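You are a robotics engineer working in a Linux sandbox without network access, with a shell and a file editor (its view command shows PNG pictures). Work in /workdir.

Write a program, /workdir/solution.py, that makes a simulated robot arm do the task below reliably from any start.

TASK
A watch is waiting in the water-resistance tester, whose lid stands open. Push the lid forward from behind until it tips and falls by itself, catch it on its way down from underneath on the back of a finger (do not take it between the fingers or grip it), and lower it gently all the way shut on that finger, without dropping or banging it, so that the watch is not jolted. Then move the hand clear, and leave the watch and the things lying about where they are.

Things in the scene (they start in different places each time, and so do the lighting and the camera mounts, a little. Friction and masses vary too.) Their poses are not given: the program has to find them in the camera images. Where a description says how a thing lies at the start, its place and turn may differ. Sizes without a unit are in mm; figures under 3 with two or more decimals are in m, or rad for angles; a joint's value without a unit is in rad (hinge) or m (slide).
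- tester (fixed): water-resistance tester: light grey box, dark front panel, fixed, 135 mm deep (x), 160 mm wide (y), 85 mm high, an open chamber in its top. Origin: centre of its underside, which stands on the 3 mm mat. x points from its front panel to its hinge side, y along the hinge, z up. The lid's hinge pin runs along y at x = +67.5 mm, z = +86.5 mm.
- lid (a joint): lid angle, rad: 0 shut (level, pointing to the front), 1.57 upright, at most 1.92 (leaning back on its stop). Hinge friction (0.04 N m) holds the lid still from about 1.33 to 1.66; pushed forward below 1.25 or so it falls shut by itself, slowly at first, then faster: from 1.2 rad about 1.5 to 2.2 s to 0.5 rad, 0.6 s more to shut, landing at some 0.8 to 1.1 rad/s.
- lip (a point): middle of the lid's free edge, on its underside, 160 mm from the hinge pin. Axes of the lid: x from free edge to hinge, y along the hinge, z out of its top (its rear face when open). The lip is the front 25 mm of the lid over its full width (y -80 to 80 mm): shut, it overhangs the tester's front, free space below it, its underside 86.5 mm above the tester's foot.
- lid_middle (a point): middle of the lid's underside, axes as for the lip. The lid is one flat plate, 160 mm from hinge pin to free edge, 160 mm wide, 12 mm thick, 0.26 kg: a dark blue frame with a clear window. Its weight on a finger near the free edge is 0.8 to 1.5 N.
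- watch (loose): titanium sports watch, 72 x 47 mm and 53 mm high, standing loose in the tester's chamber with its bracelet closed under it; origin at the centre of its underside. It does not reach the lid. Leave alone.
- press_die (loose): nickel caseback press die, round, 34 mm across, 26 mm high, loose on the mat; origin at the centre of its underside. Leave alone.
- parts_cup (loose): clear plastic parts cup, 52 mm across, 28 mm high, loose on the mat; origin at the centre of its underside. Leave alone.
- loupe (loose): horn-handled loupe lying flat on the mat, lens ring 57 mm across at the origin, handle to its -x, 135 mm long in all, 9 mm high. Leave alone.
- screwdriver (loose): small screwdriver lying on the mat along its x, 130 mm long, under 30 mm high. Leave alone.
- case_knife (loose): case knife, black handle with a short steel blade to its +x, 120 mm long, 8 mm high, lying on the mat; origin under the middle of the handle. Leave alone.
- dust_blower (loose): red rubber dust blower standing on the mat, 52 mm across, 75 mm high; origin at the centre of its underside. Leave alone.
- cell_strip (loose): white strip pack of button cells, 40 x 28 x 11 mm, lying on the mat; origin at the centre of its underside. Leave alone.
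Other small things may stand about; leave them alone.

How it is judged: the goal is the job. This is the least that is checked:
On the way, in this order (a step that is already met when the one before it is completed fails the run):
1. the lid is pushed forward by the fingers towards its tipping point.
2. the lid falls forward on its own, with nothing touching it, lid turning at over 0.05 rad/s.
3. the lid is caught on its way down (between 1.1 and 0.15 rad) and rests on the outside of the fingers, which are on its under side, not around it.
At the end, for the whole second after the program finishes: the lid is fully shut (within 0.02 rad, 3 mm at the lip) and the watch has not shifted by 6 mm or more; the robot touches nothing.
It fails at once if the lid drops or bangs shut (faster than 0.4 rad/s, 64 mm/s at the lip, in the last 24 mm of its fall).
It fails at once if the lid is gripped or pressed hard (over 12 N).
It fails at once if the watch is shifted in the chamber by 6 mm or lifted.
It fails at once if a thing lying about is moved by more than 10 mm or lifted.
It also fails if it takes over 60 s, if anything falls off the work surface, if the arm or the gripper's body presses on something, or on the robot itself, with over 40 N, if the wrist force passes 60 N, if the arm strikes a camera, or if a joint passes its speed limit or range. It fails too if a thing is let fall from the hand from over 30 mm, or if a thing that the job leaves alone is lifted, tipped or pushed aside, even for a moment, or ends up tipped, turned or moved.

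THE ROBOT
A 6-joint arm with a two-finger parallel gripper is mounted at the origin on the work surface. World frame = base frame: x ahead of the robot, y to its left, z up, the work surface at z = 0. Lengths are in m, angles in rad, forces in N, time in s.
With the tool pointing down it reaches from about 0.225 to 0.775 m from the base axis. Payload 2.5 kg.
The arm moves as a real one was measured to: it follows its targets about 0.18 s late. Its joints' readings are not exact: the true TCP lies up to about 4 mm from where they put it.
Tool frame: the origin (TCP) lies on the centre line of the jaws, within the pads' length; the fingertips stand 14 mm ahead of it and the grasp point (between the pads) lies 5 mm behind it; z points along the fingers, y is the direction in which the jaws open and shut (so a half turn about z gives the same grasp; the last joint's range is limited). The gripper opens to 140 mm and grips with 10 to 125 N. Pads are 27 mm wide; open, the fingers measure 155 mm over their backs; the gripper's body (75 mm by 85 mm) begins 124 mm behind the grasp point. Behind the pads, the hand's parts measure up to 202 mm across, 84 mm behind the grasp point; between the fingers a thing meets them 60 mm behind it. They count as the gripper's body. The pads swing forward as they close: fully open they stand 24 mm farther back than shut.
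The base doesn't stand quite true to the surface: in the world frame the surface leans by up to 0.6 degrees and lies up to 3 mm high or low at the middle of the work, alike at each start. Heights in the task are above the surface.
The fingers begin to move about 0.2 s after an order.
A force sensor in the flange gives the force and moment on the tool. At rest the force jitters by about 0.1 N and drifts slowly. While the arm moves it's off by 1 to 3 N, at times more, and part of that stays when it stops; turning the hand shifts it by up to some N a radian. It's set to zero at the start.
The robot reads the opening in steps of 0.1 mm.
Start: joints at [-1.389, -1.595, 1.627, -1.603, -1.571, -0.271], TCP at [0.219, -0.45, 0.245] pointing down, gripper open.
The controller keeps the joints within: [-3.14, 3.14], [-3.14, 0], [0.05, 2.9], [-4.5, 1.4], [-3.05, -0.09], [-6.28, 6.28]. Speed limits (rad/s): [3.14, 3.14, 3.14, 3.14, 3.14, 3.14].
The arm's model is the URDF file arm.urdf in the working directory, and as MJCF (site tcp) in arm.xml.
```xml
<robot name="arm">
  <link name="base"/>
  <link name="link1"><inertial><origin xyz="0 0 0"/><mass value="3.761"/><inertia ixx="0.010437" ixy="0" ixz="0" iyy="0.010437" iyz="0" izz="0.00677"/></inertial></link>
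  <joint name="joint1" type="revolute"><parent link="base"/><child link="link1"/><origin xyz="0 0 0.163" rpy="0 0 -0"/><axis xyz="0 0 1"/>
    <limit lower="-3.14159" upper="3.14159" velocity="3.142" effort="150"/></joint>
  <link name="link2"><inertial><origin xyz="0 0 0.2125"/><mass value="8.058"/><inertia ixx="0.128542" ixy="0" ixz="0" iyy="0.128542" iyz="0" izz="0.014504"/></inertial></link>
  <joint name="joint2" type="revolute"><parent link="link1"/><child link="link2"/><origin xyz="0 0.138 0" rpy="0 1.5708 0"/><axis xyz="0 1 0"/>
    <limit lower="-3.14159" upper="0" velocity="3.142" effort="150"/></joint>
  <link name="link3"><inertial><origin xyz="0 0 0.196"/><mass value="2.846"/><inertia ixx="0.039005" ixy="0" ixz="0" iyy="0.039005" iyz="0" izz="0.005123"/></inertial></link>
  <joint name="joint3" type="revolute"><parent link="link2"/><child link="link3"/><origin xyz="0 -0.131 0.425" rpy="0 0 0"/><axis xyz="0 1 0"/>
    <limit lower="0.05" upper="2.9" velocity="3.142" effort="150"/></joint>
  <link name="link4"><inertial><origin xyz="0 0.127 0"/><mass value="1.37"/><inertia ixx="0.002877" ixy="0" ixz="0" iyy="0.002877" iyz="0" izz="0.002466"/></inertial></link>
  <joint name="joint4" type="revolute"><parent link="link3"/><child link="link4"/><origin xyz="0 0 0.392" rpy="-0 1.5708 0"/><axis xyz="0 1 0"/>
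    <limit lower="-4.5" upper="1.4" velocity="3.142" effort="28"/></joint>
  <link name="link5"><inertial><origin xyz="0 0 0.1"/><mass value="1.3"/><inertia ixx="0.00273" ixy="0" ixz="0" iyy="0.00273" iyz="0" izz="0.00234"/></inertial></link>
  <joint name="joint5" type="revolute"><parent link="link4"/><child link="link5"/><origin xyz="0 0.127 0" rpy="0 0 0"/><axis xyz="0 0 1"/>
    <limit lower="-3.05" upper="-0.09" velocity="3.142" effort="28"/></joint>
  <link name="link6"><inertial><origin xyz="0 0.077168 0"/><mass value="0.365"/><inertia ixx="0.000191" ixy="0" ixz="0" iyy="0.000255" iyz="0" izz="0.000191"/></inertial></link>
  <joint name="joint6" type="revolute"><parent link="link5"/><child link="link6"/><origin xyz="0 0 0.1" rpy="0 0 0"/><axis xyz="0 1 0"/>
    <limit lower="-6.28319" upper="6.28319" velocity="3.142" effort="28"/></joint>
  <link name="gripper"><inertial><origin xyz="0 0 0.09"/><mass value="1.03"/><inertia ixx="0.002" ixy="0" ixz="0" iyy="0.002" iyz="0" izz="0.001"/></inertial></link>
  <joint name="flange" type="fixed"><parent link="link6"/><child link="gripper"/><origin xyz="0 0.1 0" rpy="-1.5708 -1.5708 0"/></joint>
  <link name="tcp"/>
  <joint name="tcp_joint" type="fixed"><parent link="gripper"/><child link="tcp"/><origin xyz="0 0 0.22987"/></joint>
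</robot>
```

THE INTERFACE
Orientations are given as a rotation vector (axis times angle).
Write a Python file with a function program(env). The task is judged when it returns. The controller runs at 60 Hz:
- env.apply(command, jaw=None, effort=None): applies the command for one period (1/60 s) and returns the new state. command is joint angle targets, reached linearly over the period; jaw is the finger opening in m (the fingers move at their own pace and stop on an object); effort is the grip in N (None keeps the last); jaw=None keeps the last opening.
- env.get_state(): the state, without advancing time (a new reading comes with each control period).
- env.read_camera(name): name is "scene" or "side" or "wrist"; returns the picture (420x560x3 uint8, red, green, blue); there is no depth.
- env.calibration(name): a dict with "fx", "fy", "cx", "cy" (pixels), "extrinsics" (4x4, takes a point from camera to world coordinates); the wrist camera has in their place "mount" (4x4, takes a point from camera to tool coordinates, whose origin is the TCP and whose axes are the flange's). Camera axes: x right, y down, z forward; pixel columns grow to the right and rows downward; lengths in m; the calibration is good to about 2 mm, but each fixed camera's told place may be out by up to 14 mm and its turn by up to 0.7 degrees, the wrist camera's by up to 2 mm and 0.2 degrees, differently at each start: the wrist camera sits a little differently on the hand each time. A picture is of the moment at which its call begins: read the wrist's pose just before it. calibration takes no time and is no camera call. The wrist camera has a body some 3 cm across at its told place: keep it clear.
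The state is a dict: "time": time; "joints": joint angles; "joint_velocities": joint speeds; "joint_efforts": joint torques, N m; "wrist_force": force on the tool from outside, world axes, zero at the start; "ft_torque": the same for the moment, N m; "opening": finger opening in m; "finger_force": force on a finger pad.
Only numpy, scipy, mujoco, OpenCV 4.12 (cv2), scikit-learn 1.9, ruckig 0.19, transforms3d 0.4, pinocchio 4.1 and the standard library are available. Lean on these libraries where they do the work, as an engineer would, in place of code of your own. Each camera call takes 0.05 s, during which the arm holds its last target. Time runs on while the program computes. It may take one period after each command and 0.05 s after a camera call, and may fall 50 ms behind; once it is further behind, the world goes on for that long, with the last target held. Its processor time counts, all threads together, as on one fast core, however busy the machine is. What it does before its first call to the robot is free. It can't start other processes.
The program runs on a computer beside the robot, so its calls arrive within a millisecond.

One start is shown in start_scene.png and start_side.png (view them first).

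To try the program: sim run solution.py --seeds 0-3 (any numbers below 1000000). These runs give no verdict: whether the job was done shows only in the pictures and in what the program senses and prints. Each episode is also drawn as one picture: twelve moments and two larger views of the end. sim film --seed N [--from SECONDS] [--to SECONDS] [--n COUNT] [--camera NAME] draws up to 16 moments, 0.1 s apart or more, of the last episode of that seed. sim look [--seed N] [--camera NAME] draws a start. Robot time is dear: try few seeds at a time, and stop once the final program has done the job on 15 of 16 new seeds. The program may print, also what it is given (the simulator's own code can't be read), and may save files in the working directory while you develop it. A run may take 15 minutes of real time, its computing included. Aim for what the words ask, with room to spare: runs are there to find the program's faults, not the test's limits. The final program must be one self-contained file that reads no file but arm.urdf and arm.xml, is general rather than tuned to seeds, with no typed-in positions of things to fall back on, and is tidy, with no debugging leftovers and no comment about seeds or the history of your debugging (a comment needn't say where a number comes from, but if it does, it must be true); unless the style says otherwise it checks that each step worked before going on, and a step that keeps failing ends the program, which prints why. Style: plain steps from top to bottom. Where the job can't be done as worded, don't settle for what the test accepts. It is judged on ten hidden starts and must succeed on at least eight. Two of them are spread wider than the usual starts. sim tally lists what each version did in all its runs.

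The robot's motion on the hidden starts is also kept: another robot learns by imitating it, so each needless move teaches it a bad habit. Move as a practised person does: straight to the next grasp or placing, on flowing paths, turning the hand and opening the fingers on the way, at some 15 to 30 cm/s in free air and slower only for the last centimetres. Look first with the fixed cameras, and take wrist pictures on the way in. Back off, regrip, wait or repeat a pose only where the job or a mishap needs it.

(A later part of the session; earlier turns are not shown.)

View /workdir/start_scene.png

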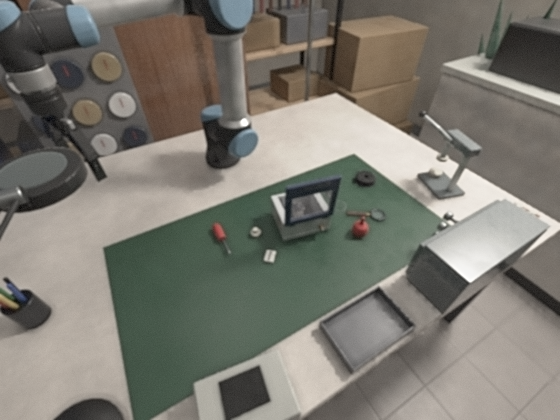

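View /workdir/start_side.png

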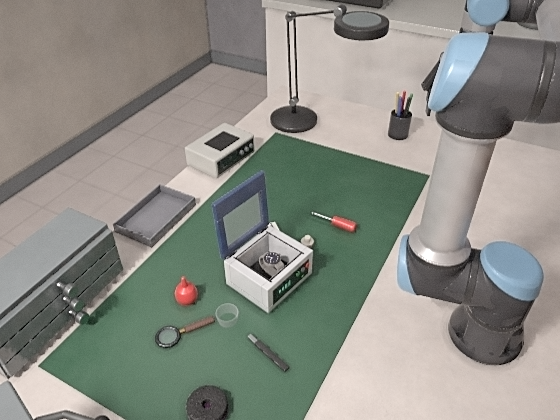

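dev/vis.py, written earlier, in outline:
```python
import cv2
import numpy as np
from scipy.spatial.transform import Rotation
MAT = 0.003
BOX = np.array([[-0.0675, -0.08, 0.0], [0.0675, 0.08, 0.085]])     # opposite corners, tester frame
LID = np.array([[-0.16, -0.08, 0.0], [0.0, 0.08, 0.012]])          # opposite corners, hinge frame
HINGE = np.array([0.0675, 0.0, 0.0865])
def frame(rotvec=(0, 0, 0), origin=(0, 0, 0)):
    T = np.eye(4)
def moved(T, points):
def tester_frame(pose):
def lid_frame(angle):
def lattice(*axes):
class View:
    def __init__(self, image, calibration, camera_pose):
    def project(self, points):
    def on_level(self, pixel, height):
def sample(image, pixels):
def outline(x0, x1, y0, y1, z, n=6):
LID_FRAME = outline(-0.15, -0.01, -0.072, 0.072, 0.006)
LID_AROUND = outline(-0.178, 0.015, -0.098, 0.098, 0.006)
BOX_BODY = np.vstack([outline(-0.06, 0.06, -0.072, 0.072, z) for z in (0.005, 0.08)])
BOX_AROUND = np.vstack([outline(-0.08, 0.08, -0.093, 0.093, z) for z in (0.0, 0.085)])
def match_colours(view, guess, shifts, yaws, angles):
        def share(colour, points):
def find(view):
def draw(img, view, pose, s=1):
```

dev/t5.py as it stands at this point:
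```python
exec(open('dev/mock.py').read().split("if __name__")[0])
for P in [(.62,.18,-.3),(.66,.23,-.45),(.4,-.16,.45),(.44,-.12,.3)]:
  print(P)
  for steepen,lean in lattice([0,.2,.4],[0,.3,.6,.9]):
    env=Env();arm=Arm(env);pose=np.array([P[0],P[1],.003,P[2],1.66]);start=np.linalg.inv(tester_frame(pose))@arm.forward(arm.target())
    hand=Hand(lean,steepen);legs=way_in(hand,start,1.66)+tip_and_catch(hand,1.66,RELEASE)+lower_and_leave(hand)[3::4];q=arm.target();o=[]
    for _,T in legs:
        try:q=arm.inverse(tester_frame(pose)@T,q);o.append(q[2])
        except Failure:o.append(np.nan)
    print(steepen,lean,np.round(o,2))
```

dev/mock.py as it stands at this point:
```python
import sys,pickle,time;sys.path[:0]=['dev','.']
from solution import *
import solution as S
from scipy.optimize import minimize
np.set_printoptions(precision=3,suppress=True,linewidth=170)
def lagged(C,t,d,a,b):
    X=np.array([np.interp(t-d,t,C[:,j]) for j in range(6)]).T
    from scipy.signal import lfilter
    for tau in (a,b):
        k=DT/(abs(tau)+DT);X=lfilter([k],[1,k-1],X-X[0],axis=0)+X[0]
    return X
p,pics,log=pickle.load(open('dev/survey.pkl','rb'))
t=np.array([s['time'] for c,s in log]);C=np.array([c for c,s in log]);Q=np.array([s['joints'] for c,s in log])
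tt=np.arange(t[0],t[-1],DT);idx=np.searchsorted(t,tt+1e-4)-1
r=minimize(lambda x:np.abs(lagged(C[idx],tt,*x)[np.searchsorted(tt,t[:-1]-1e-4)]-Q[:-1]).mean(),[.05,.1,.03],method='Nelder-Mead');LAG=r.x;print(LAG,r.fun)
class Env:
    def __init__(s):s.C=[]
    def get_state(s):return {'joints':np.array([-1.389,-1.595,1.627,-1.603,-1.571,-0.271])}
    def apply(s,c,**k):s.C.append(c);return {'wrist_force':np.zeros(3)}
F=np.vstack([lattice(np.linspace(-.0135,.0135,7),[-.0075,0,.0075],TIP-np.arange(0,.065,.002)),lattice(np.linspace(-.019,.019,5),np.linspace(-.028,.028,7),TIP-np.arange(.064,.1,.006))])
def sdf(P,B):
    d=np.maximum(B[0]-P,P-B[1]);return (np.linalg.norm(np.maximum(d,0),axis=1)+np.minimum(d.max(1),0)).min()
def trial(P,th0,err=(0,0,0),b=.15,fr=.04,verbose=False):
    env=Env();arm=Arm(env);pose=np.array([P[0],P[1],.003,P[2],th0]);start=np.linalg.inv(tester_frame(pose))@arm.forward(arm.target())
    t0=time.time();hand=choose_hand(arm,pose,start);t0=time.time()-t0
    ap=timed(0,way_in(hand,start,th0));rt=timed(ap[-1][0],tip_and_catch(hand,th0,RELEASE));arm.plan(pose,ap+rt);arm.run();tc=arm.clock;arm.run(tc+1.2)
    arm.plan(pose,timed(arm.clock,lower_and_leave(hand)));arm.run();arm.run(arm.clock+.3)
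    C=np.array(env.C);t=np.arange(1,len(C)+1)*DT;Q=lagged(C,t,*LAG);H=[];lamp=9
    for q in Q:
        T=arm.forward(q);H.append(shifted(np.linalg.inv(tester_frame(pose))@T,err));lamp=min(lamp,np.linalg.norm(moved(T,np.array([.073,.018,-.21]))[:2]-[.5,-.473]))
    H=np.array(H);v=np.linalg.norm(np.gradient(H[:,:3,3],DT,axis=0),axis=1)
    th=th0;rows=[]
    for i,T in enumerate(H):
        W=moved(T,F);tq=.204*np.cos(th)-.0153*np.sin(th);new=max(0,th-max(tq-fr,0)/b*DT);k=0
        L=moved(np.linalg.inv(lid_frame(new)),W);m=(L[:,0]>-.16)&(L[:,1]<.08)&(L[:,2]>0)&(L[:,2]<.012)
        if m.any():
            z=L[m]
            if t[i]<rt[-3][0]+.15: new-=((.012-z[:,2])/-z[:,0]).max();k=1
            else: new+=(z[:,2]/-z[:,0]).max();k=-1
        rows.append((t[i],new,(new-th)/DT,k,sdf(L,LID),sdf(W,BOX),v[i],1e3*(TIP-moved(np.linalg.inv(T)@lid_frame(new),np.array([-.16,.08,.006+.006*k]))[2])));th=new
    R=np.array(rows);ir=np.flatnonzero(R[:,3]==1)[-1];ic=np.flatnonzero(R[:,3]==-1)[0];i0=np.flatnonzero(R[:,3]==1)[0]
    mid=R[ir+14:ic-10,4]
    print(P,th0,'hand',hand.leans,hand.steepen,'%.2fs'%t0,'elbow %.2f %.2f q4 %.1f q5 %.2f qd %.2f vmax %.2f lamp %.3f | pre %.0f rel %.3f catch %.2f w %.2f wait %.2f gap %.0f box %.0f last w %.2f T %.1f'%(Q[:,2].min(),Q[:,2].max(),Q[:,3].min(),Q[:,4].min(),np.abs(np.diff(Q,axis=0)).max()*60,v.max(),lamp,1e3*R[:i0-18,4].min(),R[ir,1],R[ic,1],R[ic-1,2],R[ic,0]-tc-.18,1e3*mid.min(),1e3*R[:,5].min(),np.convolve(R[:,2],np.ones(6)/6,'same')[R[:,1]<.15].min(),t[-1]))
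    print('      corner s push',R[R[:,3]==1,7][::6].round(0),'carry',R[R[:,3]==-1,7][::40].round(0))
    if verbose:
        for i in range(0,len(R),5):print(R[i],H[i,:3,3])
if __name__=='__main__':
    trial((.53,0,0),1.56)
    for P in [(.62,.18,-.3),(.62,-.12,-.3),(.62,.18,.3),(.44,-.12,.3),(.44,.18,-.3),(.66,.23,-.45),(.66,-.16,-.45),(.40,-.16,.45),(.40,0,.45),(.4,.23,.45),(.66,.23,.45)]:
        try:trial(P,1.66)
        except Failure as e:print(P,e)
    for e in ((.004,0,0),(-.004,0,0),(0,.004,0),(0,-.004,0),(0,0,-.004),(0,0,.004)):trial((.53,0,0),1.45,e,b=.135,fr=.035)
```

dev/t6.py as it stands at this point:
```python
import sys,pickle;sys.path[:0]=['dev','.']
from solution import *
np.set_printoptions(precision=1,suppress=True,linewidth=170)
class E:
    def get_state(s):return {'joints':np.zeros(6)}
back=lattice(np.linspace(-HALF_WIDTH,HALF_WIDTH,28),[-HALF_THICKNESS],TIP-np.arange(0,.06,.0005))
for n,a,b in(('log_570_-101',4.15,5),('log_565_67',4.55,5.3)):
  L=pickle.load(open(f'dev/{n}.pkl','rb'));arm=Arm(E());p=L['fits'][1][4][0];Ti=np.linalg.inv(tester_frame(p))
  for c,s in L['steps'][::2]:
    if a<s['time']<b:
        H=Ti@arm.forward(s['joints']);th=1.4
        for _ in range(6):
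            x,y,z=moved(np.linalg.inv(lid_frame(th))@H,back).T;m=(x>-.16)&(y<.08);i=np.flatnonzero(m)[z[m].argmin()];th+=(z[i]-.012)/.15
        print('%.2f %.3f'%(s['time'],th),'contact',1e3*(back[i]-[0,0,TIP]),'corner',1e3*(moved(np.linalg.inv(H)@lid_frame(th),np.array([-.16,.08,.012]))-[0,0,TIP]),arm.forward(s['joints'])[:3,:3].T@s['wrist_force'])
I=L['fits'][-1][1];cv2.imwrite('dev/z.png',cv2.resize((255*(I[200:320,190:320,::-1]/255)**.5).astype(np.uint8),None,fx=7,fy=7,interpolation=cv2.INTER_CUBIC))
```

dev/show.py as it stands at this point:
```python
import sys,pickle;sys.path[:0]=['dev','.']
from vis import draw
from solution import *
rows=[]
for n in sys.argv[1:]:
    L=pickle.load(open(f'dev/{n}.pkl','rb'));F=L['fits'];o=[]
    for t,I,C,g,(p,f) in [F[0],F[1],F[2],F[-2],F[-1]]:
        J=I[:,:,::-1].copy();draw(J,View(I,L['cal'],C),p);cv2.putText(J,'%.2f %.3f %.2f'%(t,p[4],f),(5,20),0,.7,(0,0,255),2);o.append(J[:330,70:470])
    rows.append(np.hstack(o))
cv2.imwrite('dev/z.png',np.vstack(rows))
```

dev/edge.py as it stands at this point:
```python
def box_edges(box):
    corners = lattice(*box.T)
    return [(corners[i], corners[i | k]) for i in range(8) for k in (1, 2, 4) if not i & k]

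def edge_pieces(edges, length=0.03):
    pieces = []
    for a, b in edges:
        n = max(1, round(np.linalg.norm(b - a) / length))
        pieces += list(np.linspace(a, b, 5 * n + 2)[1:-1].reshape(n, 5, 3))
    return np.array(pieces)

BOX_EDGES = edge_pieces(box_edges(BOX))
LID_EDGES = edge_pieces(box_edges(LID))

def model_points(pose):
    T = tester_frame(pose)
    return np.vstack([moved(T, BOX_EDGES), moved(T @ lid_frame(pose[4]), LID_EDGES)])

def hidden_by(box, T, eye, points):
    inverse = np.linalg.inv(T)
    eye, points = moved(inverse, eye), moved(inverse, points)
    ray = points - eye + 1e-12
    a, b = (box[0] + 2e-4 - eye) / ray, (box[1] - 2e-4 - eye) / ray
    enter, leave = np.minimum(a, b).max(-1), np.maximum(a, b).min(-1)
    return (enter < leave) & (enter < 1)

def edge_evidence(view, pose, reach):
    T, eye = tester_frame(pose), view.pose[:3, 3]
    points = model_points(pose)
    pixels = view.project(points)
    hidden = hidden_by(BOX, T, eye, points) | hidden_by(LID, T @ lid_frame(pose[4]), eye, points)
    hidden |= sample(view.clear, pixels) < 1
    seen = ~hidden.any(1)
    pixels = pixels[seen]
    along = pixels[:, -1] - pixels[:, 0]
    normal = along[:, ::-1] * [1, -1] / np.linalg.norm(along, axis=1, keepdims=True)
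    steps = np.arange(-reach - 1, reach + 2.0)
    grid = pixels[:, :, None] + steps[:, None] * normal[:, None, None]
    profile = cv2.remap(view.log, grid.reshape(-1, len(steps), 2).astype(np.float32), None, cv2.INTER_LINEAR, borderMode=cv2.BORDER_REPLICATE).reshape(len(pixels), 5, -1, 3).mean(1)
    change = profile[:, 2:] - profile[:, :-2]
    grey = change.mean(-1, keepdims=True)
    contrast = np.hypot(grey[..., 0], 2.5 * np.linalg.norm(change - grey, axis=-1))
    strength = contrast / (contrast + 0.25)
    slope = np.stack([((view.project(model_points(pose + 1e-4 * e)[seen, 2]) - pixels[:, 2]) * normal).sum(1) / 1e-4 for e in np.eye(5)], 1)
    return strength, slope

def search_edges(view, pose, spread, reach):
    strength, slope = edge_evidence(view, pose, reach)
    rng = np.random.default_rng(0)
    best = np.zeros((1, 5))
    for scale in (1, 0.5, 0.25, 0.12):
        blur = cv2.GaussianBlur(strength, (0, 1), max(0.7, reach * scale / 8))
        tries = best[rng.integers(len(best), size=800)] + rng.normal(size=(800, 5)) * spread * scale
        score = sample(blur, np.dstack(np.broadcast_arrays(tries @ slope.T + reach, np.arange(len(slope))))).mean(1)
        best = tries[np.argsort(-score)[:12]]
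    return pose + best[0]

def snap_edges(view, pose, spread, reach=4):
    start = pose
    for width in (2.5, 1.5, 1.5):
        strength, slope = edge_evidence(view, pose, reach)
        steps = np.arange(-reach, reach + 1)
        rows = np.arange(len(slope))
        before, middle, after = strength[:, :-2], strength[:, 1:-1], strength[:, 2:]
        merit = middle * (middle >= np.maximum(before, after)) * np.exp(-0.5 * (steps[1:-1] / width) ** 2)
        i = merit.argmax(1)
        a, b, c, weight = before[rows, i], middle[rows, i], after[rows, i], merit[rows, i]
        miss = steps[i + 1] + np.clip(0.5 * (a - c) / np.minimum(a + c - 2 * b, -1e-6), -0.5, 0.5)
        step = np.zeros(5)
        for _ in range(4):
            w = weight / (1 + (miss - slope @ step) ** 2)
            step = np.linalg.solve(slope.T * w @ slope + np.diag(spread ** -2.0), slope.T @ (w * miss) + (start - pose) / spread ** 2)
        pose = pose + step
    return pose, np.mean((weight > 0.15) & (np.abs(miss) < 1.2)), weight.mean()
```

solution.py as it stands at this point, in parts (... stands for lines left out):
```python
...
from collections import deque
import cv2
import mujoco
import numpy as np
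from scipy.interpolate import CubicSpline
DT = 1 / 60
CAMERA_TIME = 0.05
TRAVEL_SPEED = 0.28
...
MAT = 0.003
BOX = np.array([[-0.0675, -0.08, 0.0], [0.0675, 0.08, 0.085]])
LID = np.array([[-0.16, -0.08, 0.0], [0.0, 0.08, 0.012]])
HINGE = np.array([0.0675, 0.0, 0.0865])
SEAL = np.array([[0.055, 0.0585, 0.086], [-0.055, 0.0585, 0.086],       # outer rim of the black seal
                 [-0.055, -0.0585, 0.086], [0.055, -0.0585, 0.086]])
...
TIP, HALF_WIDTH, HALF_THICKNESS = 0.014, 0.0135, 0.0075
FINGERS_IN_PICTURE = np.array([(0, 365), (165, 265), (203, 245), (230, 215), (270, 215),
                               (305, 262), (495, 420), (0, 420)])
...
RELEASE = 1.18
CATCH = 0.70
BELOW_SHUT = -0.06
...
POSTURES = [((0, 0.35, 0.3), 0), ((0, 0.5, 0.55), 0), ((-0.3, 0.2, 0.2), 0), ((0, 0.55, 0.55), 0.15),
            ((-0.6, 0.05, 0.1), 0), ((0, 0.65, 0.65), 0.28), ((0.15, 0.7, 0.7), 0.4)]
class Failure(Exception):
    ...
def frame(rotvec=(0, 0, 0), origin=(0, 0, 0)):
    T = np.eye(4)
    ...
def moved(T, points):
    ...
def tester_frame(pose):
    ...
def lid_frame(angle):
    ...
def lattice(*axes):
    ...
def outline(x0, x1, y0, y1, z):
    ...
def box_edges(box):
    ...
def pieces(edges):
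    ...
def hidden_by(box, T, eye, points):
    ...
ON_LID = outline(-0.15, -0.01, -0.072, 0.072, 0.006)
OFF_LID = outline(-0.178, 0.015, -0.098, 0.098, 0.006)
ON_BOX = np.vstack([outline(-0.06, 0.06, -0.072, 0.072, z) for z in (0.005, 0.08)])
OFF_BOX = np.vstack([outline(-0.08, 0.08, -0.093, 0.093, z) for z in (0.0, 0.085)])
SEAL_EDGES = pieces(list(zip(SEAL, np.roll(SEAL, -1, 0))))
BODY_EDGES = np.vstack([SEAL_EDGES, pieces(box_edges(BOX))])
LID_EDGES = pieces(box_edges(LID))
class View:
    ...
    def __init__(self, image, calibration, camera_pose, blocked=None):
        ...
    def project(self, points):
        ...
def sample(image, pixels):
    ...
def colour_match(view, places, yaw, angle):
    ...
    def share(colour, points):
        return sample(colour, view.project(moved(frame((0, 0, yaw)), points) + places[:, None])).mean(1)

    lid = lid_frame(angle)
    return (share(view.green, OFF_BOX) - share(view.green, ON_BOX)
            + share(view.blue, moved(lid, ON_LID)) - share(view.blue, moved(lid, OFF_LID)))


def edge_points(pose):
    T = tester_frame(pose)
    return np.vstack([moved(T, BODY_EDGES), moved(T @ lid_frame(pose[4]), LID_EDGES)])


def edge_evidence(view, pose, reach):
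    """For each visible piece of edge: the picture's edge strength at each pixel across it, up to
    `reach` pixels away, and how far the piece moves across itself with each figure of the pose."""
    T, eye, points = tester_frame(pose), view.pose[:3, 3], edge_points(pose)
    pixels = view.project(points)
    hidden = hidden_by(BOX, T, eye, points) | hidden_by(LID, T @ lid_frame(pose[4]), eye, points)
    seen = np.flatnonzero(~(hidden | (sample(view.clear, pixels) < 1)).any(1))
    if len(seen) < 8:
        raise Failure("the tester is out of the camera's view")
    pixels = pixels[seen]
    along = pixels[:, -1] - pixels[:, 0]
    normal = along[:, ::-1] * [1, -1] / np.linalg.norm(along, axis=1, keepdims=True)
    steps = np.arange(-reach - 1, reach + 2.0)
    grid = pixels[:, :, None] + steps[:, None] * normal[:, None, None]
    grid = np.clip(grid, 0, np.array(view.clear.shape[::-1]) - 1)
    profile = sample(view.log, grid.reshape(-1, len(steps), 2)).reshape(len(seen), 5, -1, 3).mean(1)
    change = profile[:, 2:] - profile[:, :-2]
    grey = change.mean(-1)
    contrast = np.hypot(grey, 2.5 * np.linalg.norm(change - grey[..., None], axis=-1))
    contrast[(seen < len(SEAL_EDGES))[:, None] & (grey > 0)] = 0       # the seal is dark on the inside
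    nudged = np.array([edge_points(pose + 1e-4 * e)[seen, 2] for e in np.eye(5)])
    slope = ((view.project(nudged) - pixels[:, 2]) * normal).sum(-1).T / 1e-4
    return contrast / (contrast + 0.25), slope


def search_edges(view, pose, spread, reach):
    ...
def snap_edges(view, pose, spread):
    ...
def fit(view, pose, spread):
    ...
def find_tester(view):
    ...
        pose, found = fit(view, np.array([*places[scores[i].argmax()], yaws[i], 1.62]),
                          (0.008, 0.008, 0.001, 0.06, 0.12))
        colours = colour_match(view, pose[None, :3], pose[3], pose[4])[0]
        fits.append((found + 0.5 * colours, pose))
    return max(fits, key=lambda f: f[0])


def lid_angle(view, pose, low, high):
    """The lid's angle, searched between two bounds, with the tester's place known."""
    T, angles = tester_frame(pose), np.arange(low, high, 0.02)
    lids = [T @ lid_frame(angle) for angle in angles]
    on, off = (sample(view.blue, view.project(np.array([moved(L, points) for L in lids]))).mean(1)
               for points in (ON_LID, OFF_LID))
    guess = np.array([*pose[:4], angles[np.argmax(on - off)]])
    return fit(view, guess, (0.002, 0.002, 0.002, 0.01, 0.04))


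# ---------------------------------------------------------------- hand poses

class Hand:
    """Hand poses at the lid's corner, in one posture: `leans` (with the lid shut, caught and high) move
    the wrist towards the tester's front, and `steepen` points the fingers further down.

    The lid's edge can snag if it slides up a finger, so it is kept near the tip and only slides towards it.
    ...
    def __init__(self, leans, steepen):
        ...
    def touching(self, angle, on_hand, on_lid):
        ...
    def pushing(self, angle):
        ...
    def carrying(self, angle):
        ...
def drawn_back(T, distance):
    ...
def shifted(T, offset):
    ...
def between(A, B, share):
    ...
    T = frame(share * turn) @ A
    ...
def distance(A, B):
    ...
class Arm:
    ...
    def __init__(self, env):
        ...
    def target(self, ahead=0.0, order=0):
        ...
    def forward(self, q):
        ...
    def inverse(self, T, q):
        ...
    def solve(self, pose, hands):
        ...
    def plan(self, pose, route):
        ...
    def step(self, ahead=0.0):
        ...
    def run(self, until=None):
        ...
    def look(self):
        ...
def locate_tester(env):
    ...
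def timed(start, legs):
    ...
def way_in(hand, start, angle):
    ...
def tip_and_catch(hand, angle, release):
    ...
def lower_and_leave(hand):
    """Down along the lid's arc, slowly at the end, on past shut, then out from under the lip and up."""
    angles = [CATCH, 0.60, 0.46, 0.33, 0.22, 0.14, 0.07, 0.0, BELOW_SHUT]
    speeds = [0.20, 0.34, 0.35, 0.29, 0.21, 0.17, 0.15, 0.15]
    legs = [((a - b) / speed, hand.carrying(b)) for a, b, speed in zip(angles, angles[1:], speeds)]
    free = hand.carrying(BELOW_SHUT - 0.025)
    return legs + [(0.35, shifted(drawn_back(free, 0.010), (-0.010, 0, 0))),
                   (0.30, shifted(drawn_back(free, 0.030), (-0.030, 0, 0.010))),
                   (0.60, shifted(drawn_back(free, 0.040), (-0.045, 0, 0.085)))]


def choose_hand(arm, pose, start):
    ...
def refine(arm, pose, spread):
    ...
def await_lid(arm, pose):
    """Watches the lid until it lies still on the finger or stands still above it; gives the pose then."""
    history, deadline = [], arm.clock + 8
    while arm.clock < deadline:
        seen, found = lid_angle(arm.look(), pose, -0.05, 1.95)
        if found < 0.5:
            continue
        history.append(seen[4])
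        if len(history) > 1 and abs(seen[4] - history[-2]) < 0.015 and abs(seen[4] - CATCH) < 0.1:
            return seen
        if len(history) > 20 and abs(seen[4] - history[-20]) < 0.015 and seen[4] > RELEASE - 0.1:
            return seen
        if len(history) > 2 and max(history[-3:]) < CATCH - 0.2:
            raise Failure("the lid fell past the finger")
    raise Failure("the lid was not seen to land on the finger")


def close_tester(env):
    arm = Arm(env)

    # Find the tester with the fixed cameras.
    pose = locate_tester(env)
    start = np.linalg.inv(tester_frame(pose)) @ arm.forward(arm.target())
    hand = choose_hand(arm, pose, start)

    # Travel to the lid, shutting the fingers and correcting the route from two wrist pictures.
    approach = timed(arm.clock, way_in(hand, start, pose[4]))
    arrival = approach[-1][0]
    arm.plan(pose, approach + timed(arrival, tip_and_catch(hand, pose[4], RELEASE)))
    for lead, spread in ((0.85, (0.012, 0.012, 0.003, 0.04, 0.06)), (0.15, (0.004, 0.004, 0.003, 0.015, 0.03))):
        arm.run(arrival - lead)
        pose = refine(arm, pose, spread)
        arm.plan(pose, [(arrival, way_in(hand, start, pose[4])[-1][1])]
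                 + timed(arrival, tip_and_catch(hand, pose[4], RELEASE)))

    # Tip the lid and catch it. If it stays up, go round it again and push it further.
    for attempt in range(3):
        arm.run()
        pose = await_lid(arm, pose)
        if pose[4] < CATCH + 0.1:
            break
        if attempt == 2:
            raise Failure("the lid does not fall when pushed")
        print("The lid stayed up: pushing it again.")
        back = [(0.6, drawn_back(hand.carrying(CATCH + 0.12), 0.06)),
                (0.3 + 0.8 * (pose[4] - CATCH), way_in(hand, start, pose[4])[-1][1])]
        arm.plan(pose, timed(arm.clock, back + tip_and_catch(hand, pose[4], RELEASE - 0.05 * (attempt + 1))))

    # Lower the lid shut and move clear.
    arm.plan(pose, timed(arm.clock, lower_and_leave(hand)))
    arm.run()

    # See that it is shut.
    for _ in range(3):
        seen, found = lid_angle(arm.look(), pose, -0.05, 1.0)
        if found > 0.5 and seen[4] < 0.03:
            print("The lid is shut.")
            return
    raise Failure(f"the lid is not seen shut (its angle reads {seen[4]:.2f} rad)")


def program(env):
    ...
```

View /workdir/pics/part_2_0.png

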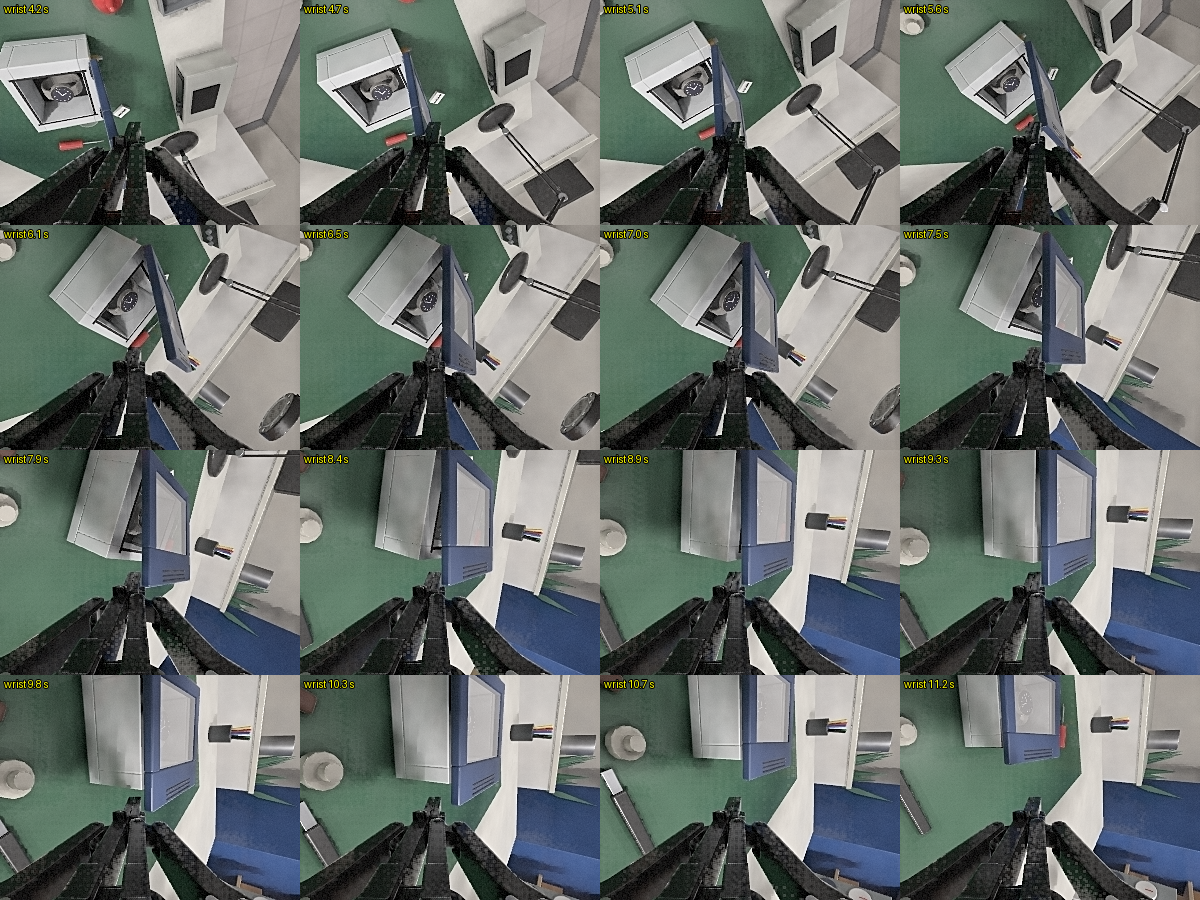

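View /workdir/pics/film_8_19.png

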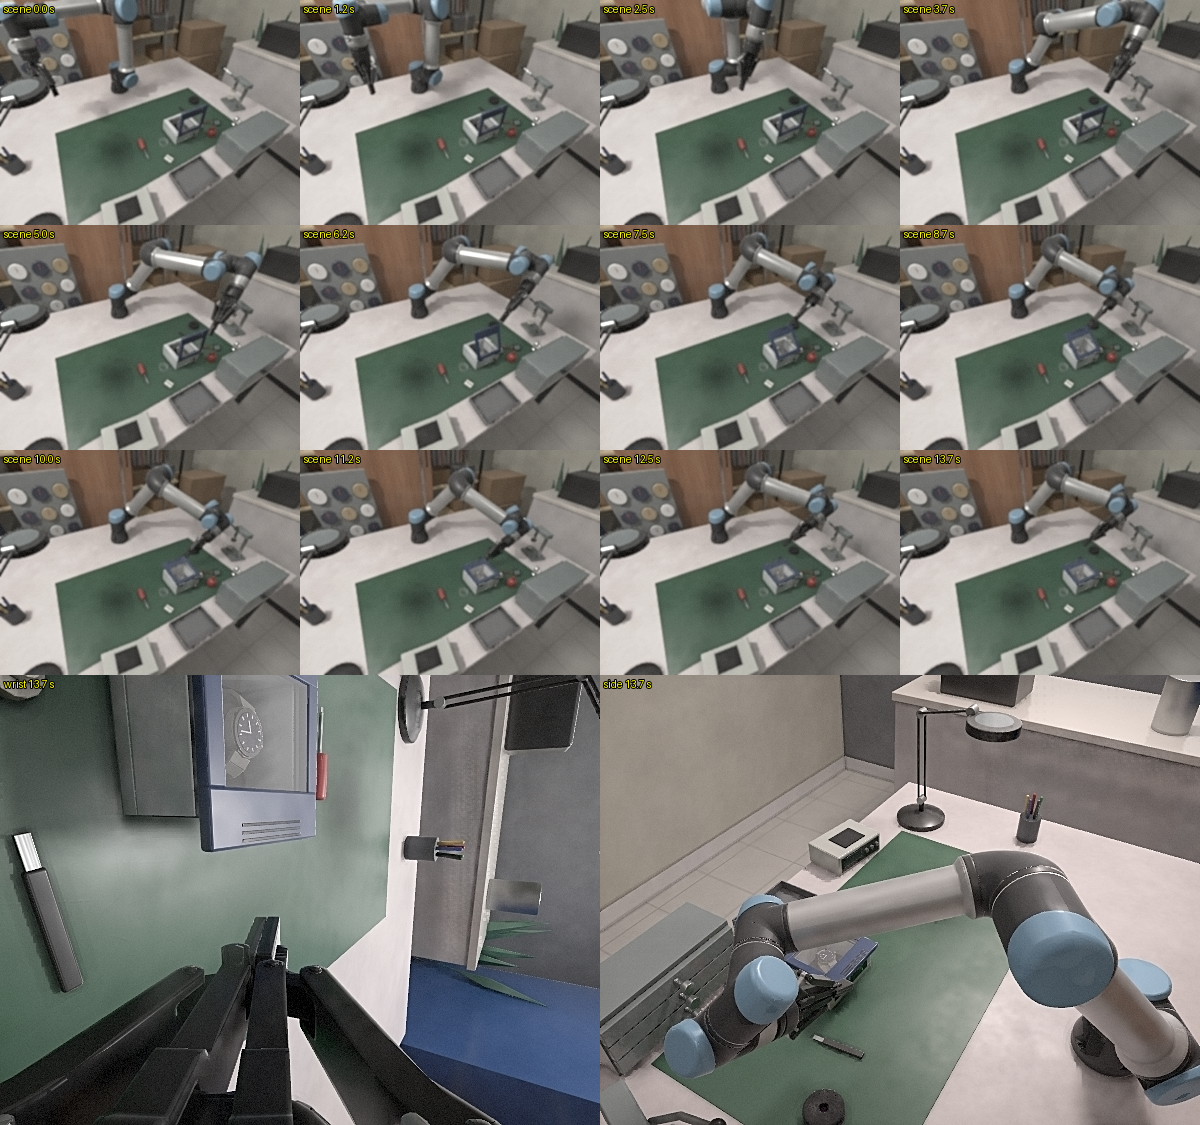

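```bash
cd /workdir; cat > dev/t7.py <<'E'
exec(open('dev/mock.py').read().split("if __name__")[0])
from vis import draw
import glob
o=[]
for n in ('log_570_-101','log_501_-92','log_624_149'):
    L=pickle.load(open(f'dev/{n}.pkl','rb'))
    for t,I,C,g,(p,f) in L['fits'][2:]:
        v=View(I,L['cal'],C,FINGERS_IN_PICTURE);T=tester_frame(p);A=np.arange(-.05,1.95,.02);lids=[T@lid_frame(a) for a in A]
        on,off=(sample(v.blue,v.project(np.array([moved(M,P) for M in lids]))).mean(1) for P in (ON_LID,OFF_LID));s=on-off
        print('%.2f guess %.2f score %.2f rival %.2f at %.2f'%(p[4],g[4],s.max(),s[abs(A-p[4])>.15].max(),A[abs(A-p[4])>.15][s[abs(A-p[4])>.15].argmax()]))
    J=cv2.resize(I[:,:,::-1],None,fx=3,fy=3,interpolation=cv2.INTER_CUBIC);K=J.copy();draw(J,v,p,3);o.append(np.vstack([K[:560,330:960],J[:560,330:960]]))
cv2.imwrite('dev/z.png',np.hstack(o))
P=(.66,.23,-.45)
for post in POSTURES[-2:]:
    env=Env();arm=Arm(env);pose=np.array([P[0],P[1],.003,P[2],1.66]);start=np.linalg.inv(tester_frame(pose))@arm.forward(arm.target())
    hand=Hand(*post);legs=way_in(hand,start,1.66)+tip_and_catch(hand,1.66,RELEASE)+lower_and_leave(hand);q=arm.target();o=[]
    for _,T in legs:
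        try:q=arm.inverse(tester_frame(pose)@T,q);o.append(q[2])
        except Failure:o.append(np.nan)
    print(np.round(o,2))
E
python3 dev/t7.py
```

View /workdir/dev/z.png

```text
[0.052 0.085 0.032] 7.322322038413825e-05
0.94 guess 0.91 score 0.36 rival 0.26 at 0.45
0.91 guess 0.87 score 0.37 rival 0.24 at 0.43
0.87 guess 0.81 score 0.35 rival 0.21 at 0.39
0.82 guess 0.77 score 0.38 rival 0.21 at 0.45
0.76 guess 0.71 score 0.45 rival 0.18 at 0.59
0.71 guess 0.71 score 0.46 rival 0.33 at 0.55
0.71 guess 0.71 score 0.45 rival 0.32 at 0.55
-0.03 guess -0.01 score 0.75 rival 0.28 at 0.13
1.01 guess 0.97 score 0.21 rival 0.18 at 0.35
0.98 guess 0.95 score 0.24 rival 0.18 at 0.55
0.95 guess 0.91 score 0.23 rival 0.19 at 0.43
0.91 guess 0.89 score 0.21 rival 0.17 at 0.57
0.88 guess 0.83 score 0.23 rival 0.17 at 0.45
0.83 guess 0.79 score 0.24 rival 0.16 at 0.33
0.78 guess 0.75 score 0.25 rival 0.14 at 0.03
0.74 guess 0.75 score 0.29 rival 0.20 at 0.57
0.70 guess 0.71 score 0.31 rival 0.23 at 0.53
0.70 guess 0.71 score 0.30 rival 0.23 at 0.53
-0.04 guess 0.01 score 0.61 rival 0.29 at 0.11
1.05 guess 1.01 score 0.27 rival 0.20 at 0.37
1.04 guess 0.99 score 0.28 rival 0.22 at 0.37
1.01 guess 0.97 score 0.34 rival 0.25 at 0.35
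0.98 guess 0.93 score 0.38 rival 0.23 at 0.55
0.96 guess 0.91 score 0.30 rival 0.23 at 0.45
0.93 guess 0.89 score 0.31 rival 0.20 at 0.35
0.89 guess 0.85 score 0.29 rival 0.20 at 0.49
0.86 guess 0.81 score 0.31 rival 0.21 at 0.39
0.82 guess 0.77 score 0.35 rival 0.17 at 0.09
0.78 guess 0.73 score 0.31 rival 0.19 at 0.61
0.74 guess 0.69 score 0.31 rival 0.24 at 0.53
0.71 guess 0.69 score 0.31 rival 0.24 at 0.55
0.72 guess 0.69 score 0.30 rival 0.22 at 0.45
-0.01 guess -0.01 score 0.34 rival 0.05 at 0.15
[1.74 1.41 0.7  0.63 0.76 0.71 0.68 0.65 0.62 0.59 0.26 0.34 0.55 0.47 0.35 0.18  nan  nan  nan  nan  nan  nan  nan  nan]
[1.75 1.43 0.78 0.95 1.   0.97 0.95 0.93 0.91 0.89 0.74 0.77 0.86 0.81 0.75 0.69 0.64 0.59 0.54 0.48 0.51 0.49 0.36  nan]
```

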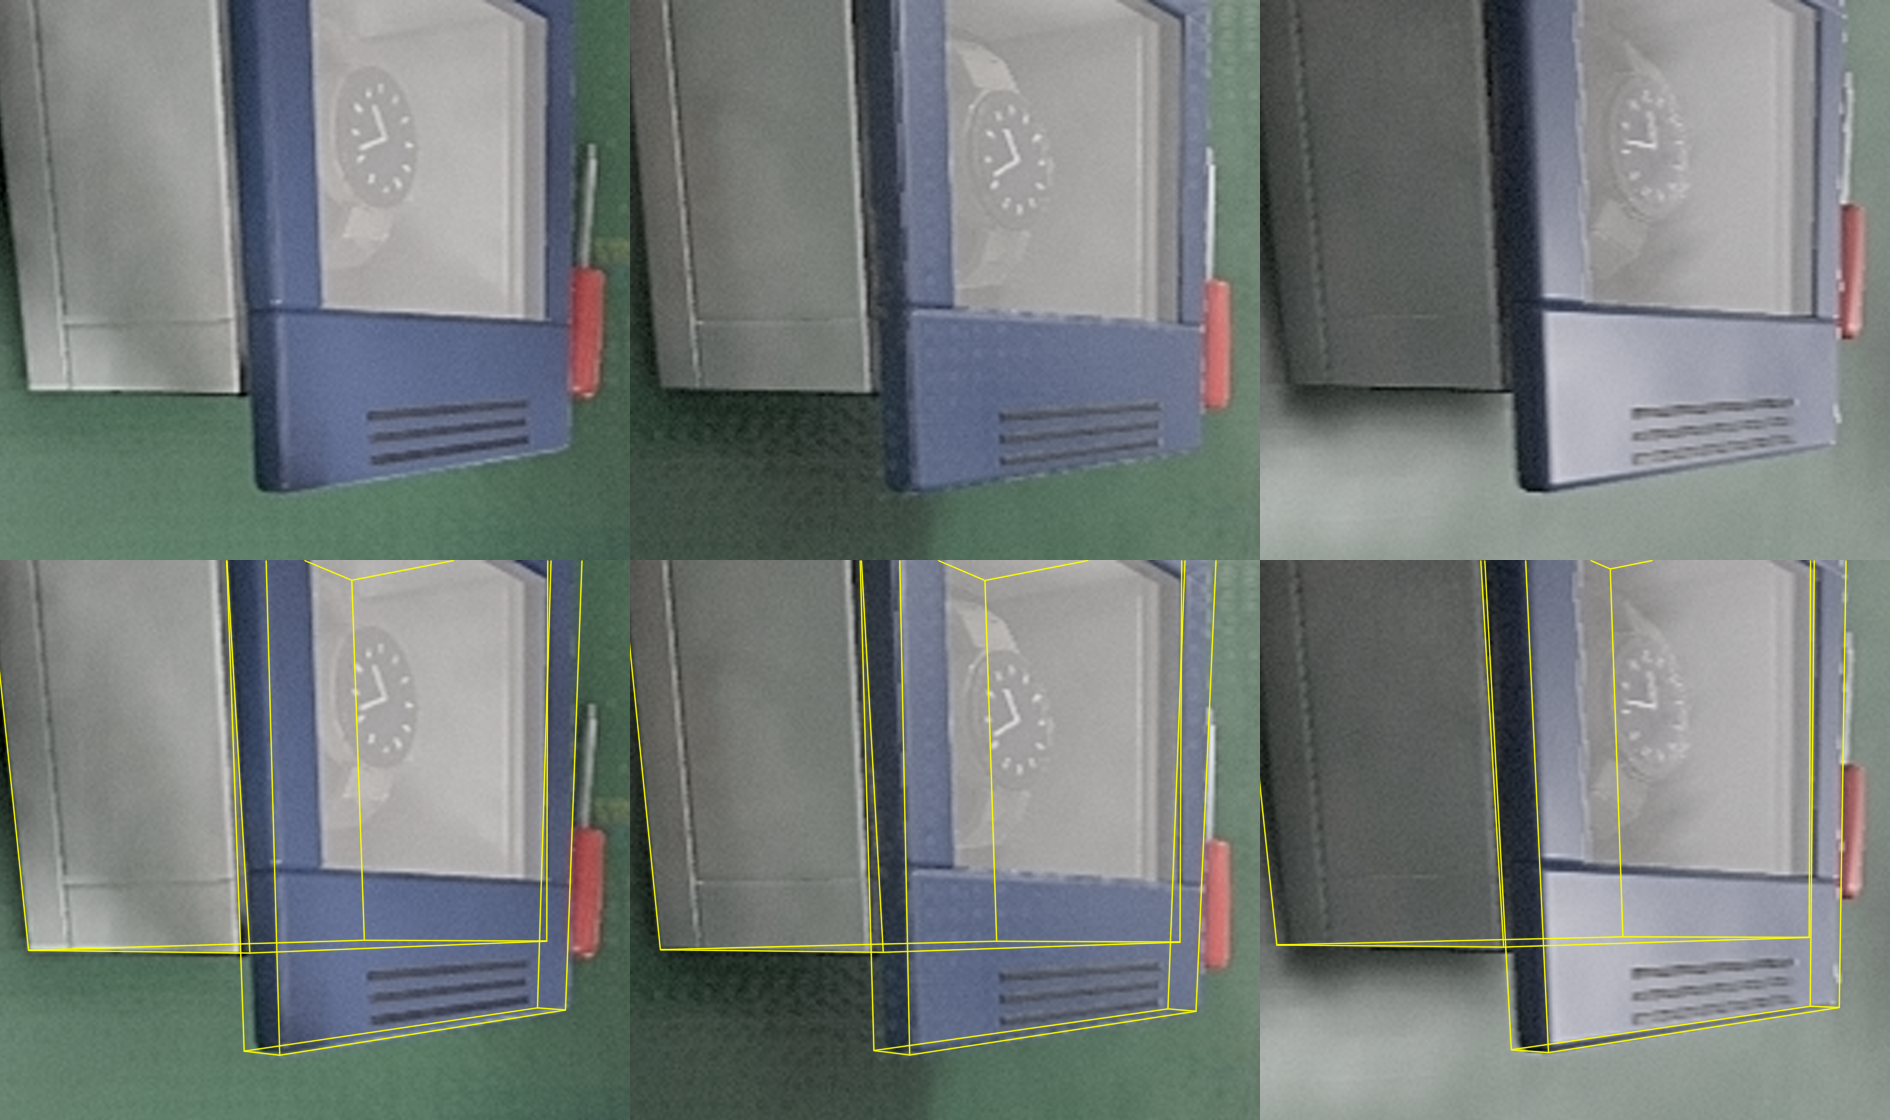

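```bash
cd /workdir; python3 - <<'E'
s=open('solution.py').read()
def rep(a,b):
    global s
    assert s.count(a)==1,a
    s=s.replace(a,b)
rep('''def edge_points(pose):''','''def normals(pixels):
    """Unit normals of pieces of edge in the picture."""
    along = pixels[..., -1, :] - pixels[..., 0, :]
    return along[..., ::-1] * [1, -1] / np.linalg.norm(along, axis=-1, keepdims=True)


def edge_strength(change):
    """From 0 to 1, for a change in log colour; a change of hue counts for more than one of brightness."""
    grey = change.mean(-1)
    contrast = np.hypot(grey, 2.5 * np.linalg.norm(change - grey[..., None], axis=-1))
    return contrast / (contrast + 0.25)


def edge_points(pose):''')
rep('''    along = pixels[:, -1] - pixels[:, 0]
    normal = along[:, ::-1] * [1, -1] / np.linalg.norm(along, axis=1, keepdims=True)
''','''    normal = normals(pixels)
''')
a=s.index('    grey = change.mean(-1)\n    contrast = np.hypot(grey, 2.5 * np.linalg.norm(change - grey[..., None], axis=-1))\n    contrast[');b=s.index('    nudged =')
s=s[:a]+'''    strength = edge_strength(change)
    strength[(seen < len(SEAL_EDGES))[:, None] & (change.mean(-1) > 0)] = 0       # the seal is dark on the inside
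'''+s[b:]
rep("return contrast / (contrast + 0.25), slope","return strength, slope")
a=s.index('def lid_angle');b=s.index('# ---------------------------------------------------------------- hand poses')
s=s[:a]+'''def lid_scores(view, pose, angles):
    """How well the lid fits the picture at each angle, by its colour and by its edges."""
    lids = [tester_frame(pose) @ lid_frame(angle) for angle in angles]
    on, off, edges = (view.project(np.array([moved(lid, points) for lid in lids]))
                      for points in (ON_LID, OFF_LID, LID_EDGES[:, ::4]))
    middle, across = edges.mean(2), 3 * normals(edges)
    change = sample(view.log, middle + across) - sample(view.log, middle - across)
    clear = sample(view.clear, middle + across) * sample(view.clear, middle - across)
    return ((edge_strength(change) * clear).sum(1) / (clear.sum(1) + 5)
            + 0.5 * (sample(view.blue, on).mean(1) - sample(view.blue, off).mean(1)))


def fit_lid(view, pose):
    """Fits the tester to the picture when its place is known but its lid may be at any angle."""
    angles = np.arange(0, 1.93, 0.015)
    guess = np.array([*pose[:4], angles[lid_scores(view, pose, angles).argmax()]])
    return fit(view, guess, (0.002, 0.002, 0.002, 0.01, 0.03))


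'''+s[b:]
rep("lid_angle(arm.look(), pose, -0.05, 1.95)","fit_lid(arm.look(), pose)")
rep("lid_angle(arm.look(), pose, -0.05, 1.0)","fit_lid(arm.look(), pose)")
rep("drawn_back(free, 0.010), (-0.010, 0, 0)","drawn_back(free, 0.008), (-0.011, 0, 0)")
rep("drawn_back(free, 0.030), (-0.030, 0, 0.010)","drawn_back(free, 0.018), (-0.037, 0, 0.012)")
rep("drawn_back(free, 0.040), (-0.045, 0, 0.085)","drawn_back(free, 0.020), (-0.065, 0, 0.075)")
open('solution.py','w').write(s)
s=open('dev/mock.py').read()
s=s.replace("    if verbose:","    print('      exit gap',(1e3*R[np.flatnonzero(R[:,3]==-1)[-1]::12,4]).round(0))\n    if verbose:")
open('dev/mock.py','w').write(s)
E
cat > dev/t8.py <<'E'
import sys,pickle,time,glob;sys.path[:0]=['dev','.']
from solution import *
for n in sorted(glob.glob('dev/log_*.pkl')):
    L=pickle.load(open(n,'rb'));o=[];pose=L['fits'][1][4][0];tt=0
    for t,I,C,g,(p,f) in L['fits'][2:]:
        t0=time.time();v=View(I,L['cal'],C,FINGERS_IN_PICTURE);r,f=fit_lid(v,pose);tt=max(tt,time.time()-t0)
        A=np.arange(0,1.93,.015);s=lid_scores(v,pose,A)
        o.append('%.2f/%.2f:%.2f'%(p[4],r[4],s.max()-s[abs(A-p[4])>.12].max()))
    print(n,'%.3f'%tt,*o)
E
OMP_NUM_THREADS=1 python3 dev/t8.py; python3 dev/mock.py | grep -v corner | head -26
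```

```text
dev/log_501_-92.pkl 0.050 1.01/1.01:0.09 0.98/0.98:0.11 0.95/0.95:0.12 0.91/0.91:0.09 0.88/0.88:0.07 0.83/0.83:0.09 0.78/0.78:0.09 0.74/0.74:0.09 0.70/0.70:0.12 0.70/0.70:0.12 -0.04/-0.04:0.17
dev/log_565_67.pkl 0.034 0.96/0.96:0.12 0.92/0.92:0.16 0.89/0.89:0.18 0.84/0.84:0.19 0.80/0.80:0.21 0.76/0.76:0.19 0.72/0.72:0.22 0.72/0.72:0.21 -0.03/-0.03:0.21 -0.02/-0.04:0.24
dev/log_570_-101.pkl 0.034 0.94/0.94:0.11 0.91/0.91:0.07 0.87/0.87:0.11 0.82/0.83:0.16 0.76/0.76:0.11 0.71/0.71:0.17 0.71/0.71:0.15 -0.03/-0.03:0.17
dev/log_624_149.pkl 0.035 1.05/1.05:0.22 1.04/1.03:0.19 1.01/1.01:0.13 0.98/0.98:0.18 0.96/0.96:0.15 0.93/0.93:0.09 0.89/0.89:0.10 0.86/0.86:0.13 0.82/0.82:0.16 0.78/0.78:0.16 0.74/0.74:0.13 0.71/0.71:0.12 0.72/0.71:0.12 -0.01/-0.00:0.22
[0.052 0.085 0.032] 7.322322038413825e-05
(0.53, 0, 0) 1.56 hand (0, 0.35, 0.3) 0 0.02s elbow 1.34 1.87 q4 -1.9 q5 -2.56 qd 1.26 vmax 0.29 lamp 0.173 | pre 19 rel 1.199 catch 0.70 w -0.69 wait 0.37 gap 11 box 11 last w -0.21 T 11.9
      exit gap [-0.  4.  8. 11. 11. 18. 34. 49. 61. 63.]
(0.62, 0.18, -0.3) 1.66 hand (0, 0.55, 0.55) 0.15 0.07s elbow 0.66 1.74 q4 -1.7 q5 -2.40 qd 1.41 vmax 0.30 lamp 0.179 | pre 18 rel 1.198 catch 0.70 w -0.69 wait 0.39 gap 8 box 10 last w -0.20 T 12.8
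      exit gap [-0.  4.  7. 10. 10. 18. 34. 50. 62. 65.]
(0.62, -0.12, -0.3) 1.66 hand (0, 0.35, 0.3) 0 0.02s elbow 0.84 1.63 q4 -1.7 q5 -2.55 qd 1.18 vmax 0.29 lamp 0.128 | pre 18 rel 1.199 catch 0.70 w -0.69 wait 0.39 gap 11 box 11 last w -0.21 T 12.0
      exit gap [-0.  4.  8. 11. 11. 18. 34. 49. 61. 63.]
(0.62, 0.18, 0.3) 1.66 hand (0, 0.35, 0.3) 0 0.02s elbow 0.94 1.75 q4 -1.8 q5 -2.59 qd 1.13 vmax 0.29 lamp 0.174 | pre 18 rel 1.200 catch 0.70 w -0.69 wait 0.39 gap 11 box 11 last w -0.21 T 12.8
      exit gap [-0.  4.  8. 11. 11. 18. 34. 49. 61. 63.]
(0.44, -0.12, 0.3) 1.66 hand (-0.6, 0.05, 0.1) 0 0.09s elbow 1.63 2.45 q4 -2.4 q5 -2.64 qd 1.01 vmax 0.29 lamp 0.171 | pre 16 rel 1.201 catch 0.70 w -0.69 wait 0.39 gap 13 box 10 last w -0.20 T 11.6
      exit gap [-0.  4.  8. 11. 11. 17. 31. 46. 59. 62.]
(0.44, 0.18, -0.3) 1.66 hand (0, 0.35, 0.3) 0 0.02s elbow 0.91 1.82 q4 -1.6 q5 -2.23 qd 1.07 vmax 0.30 lamp 0.216 | pre 18 rel 1.198 catch 0.70 w -0.69 wait 0.39 gap 12 box 11 last w -0.21 T 12.6
      exit gap [-0.  4.  8. 11. 11. 18. 34. 49. 61. 63.]
(0.66, 0.23, -0.45) 1.66 hand (0.15, 0.7, 0.7) 0.4 0.10s elbow 0.31 1.75 q4 -2.1 q5 -2.40 qd 1.89 vmax 0.31 lamp 0.176 | pre 9 rel 1.195 catch 0.70 w -0.69 wait 0.37 gap 8 box 8 last w -0.20 T 13.0
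      exit gap [-0.  3.  6.  8.  8. 18. 34. 53. 65. 68.]
(0.66, -0.16, -0.45) 1.66 hand (0, 0.5, 0.55) 0 0.04s elbow 0.88 1.63 q4 -2.0 q5 -2.58 qd 1.48 vmax 0.29 lamp 0.110 | pre 20 rel 1.195 catch 0.70 w -0.70 wait 0.39 gap 9 box 11 last w -0.20 T 12.0
      exit gap [-0.  4.  8. 11. 11. 18. 34. 49. 61. 63.]
(0.4, -0.16, 0.45) 1.66 hand (-0.6, 0.05, 0.1) 0 0.13s elbow 1.63 2.79 q4 -2.9 q5 -2.72 qd 1.47 vmax 0.29 lamp 0.176 | pre 16 rel 1.200 catch 0.70 w -0.69 wait 0.40 gap 13 box 10 last w -0.19 T 11.3
      exit gap [-0.  4.  8. 12. 11. 16. 30. 45. 59. 62.]
(0.4, 0, 0.45) 1.66 hand (-0.3, 0.2, 0.2) 0 0.06s elbow 1.63 2.45 q4 -2.1 q5 -2.57 qd 1.32 vmax 0.29 lamp 0.200 | pre 17 rel 1.199 catch 0.70 w -0.70 wait 0.40 gap 13 box 11 last w -0.19 T 11.8
      exit gap [-0.  4.  8. 11. 11. 18. 32. 47. 60. 62.]
(0.4, 0.23, 0.45) 1.66 hand (0, 0.35, 0.3) 0 0.02s elbow 1.44 1.91 q4 -1.9 q5 -2.50 qd 1.32 vmax 0.28 lamp 0.222 | pre 18 rel 1.200 catch 0.70 w -0.69 wait 0.39 gap 11 box 11 last w -0.21 T 12.6
      exit gap [-0.  4.  8. 11. 11. 18. 34. 49. 61. 63.]
(0.66, 0.23, 0.45) 1.66 hand (0, 0.35, 0.3) 0 0.02s elbow 0.83 1.74 q4 -2.1 q5 -2.60 qd 1.00 vmax 0.29 lamp 0.170 | pre 18 rel 1.199 catch 0.70 w -0.69 wait 0.39 gap 11 box 11 last w -0.21 T 13.0
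      exit gap [-0.  4.  8. 11. 11. 18. 34. 49. 61. 63.]
(0.53, 0, 0) 1.45 hand (0, 0.35, 0.3) 0 0.02s elbow 1.35 1.87 q4 -1.9 q5 -2.56 qd 1.26 vmax 0.29 lamp 0.174 | pre 22 rel 1.224 catch 0.72 w -0.79 wait 0.24 gap 11 box 7 last w -0.21 T 11.7
```

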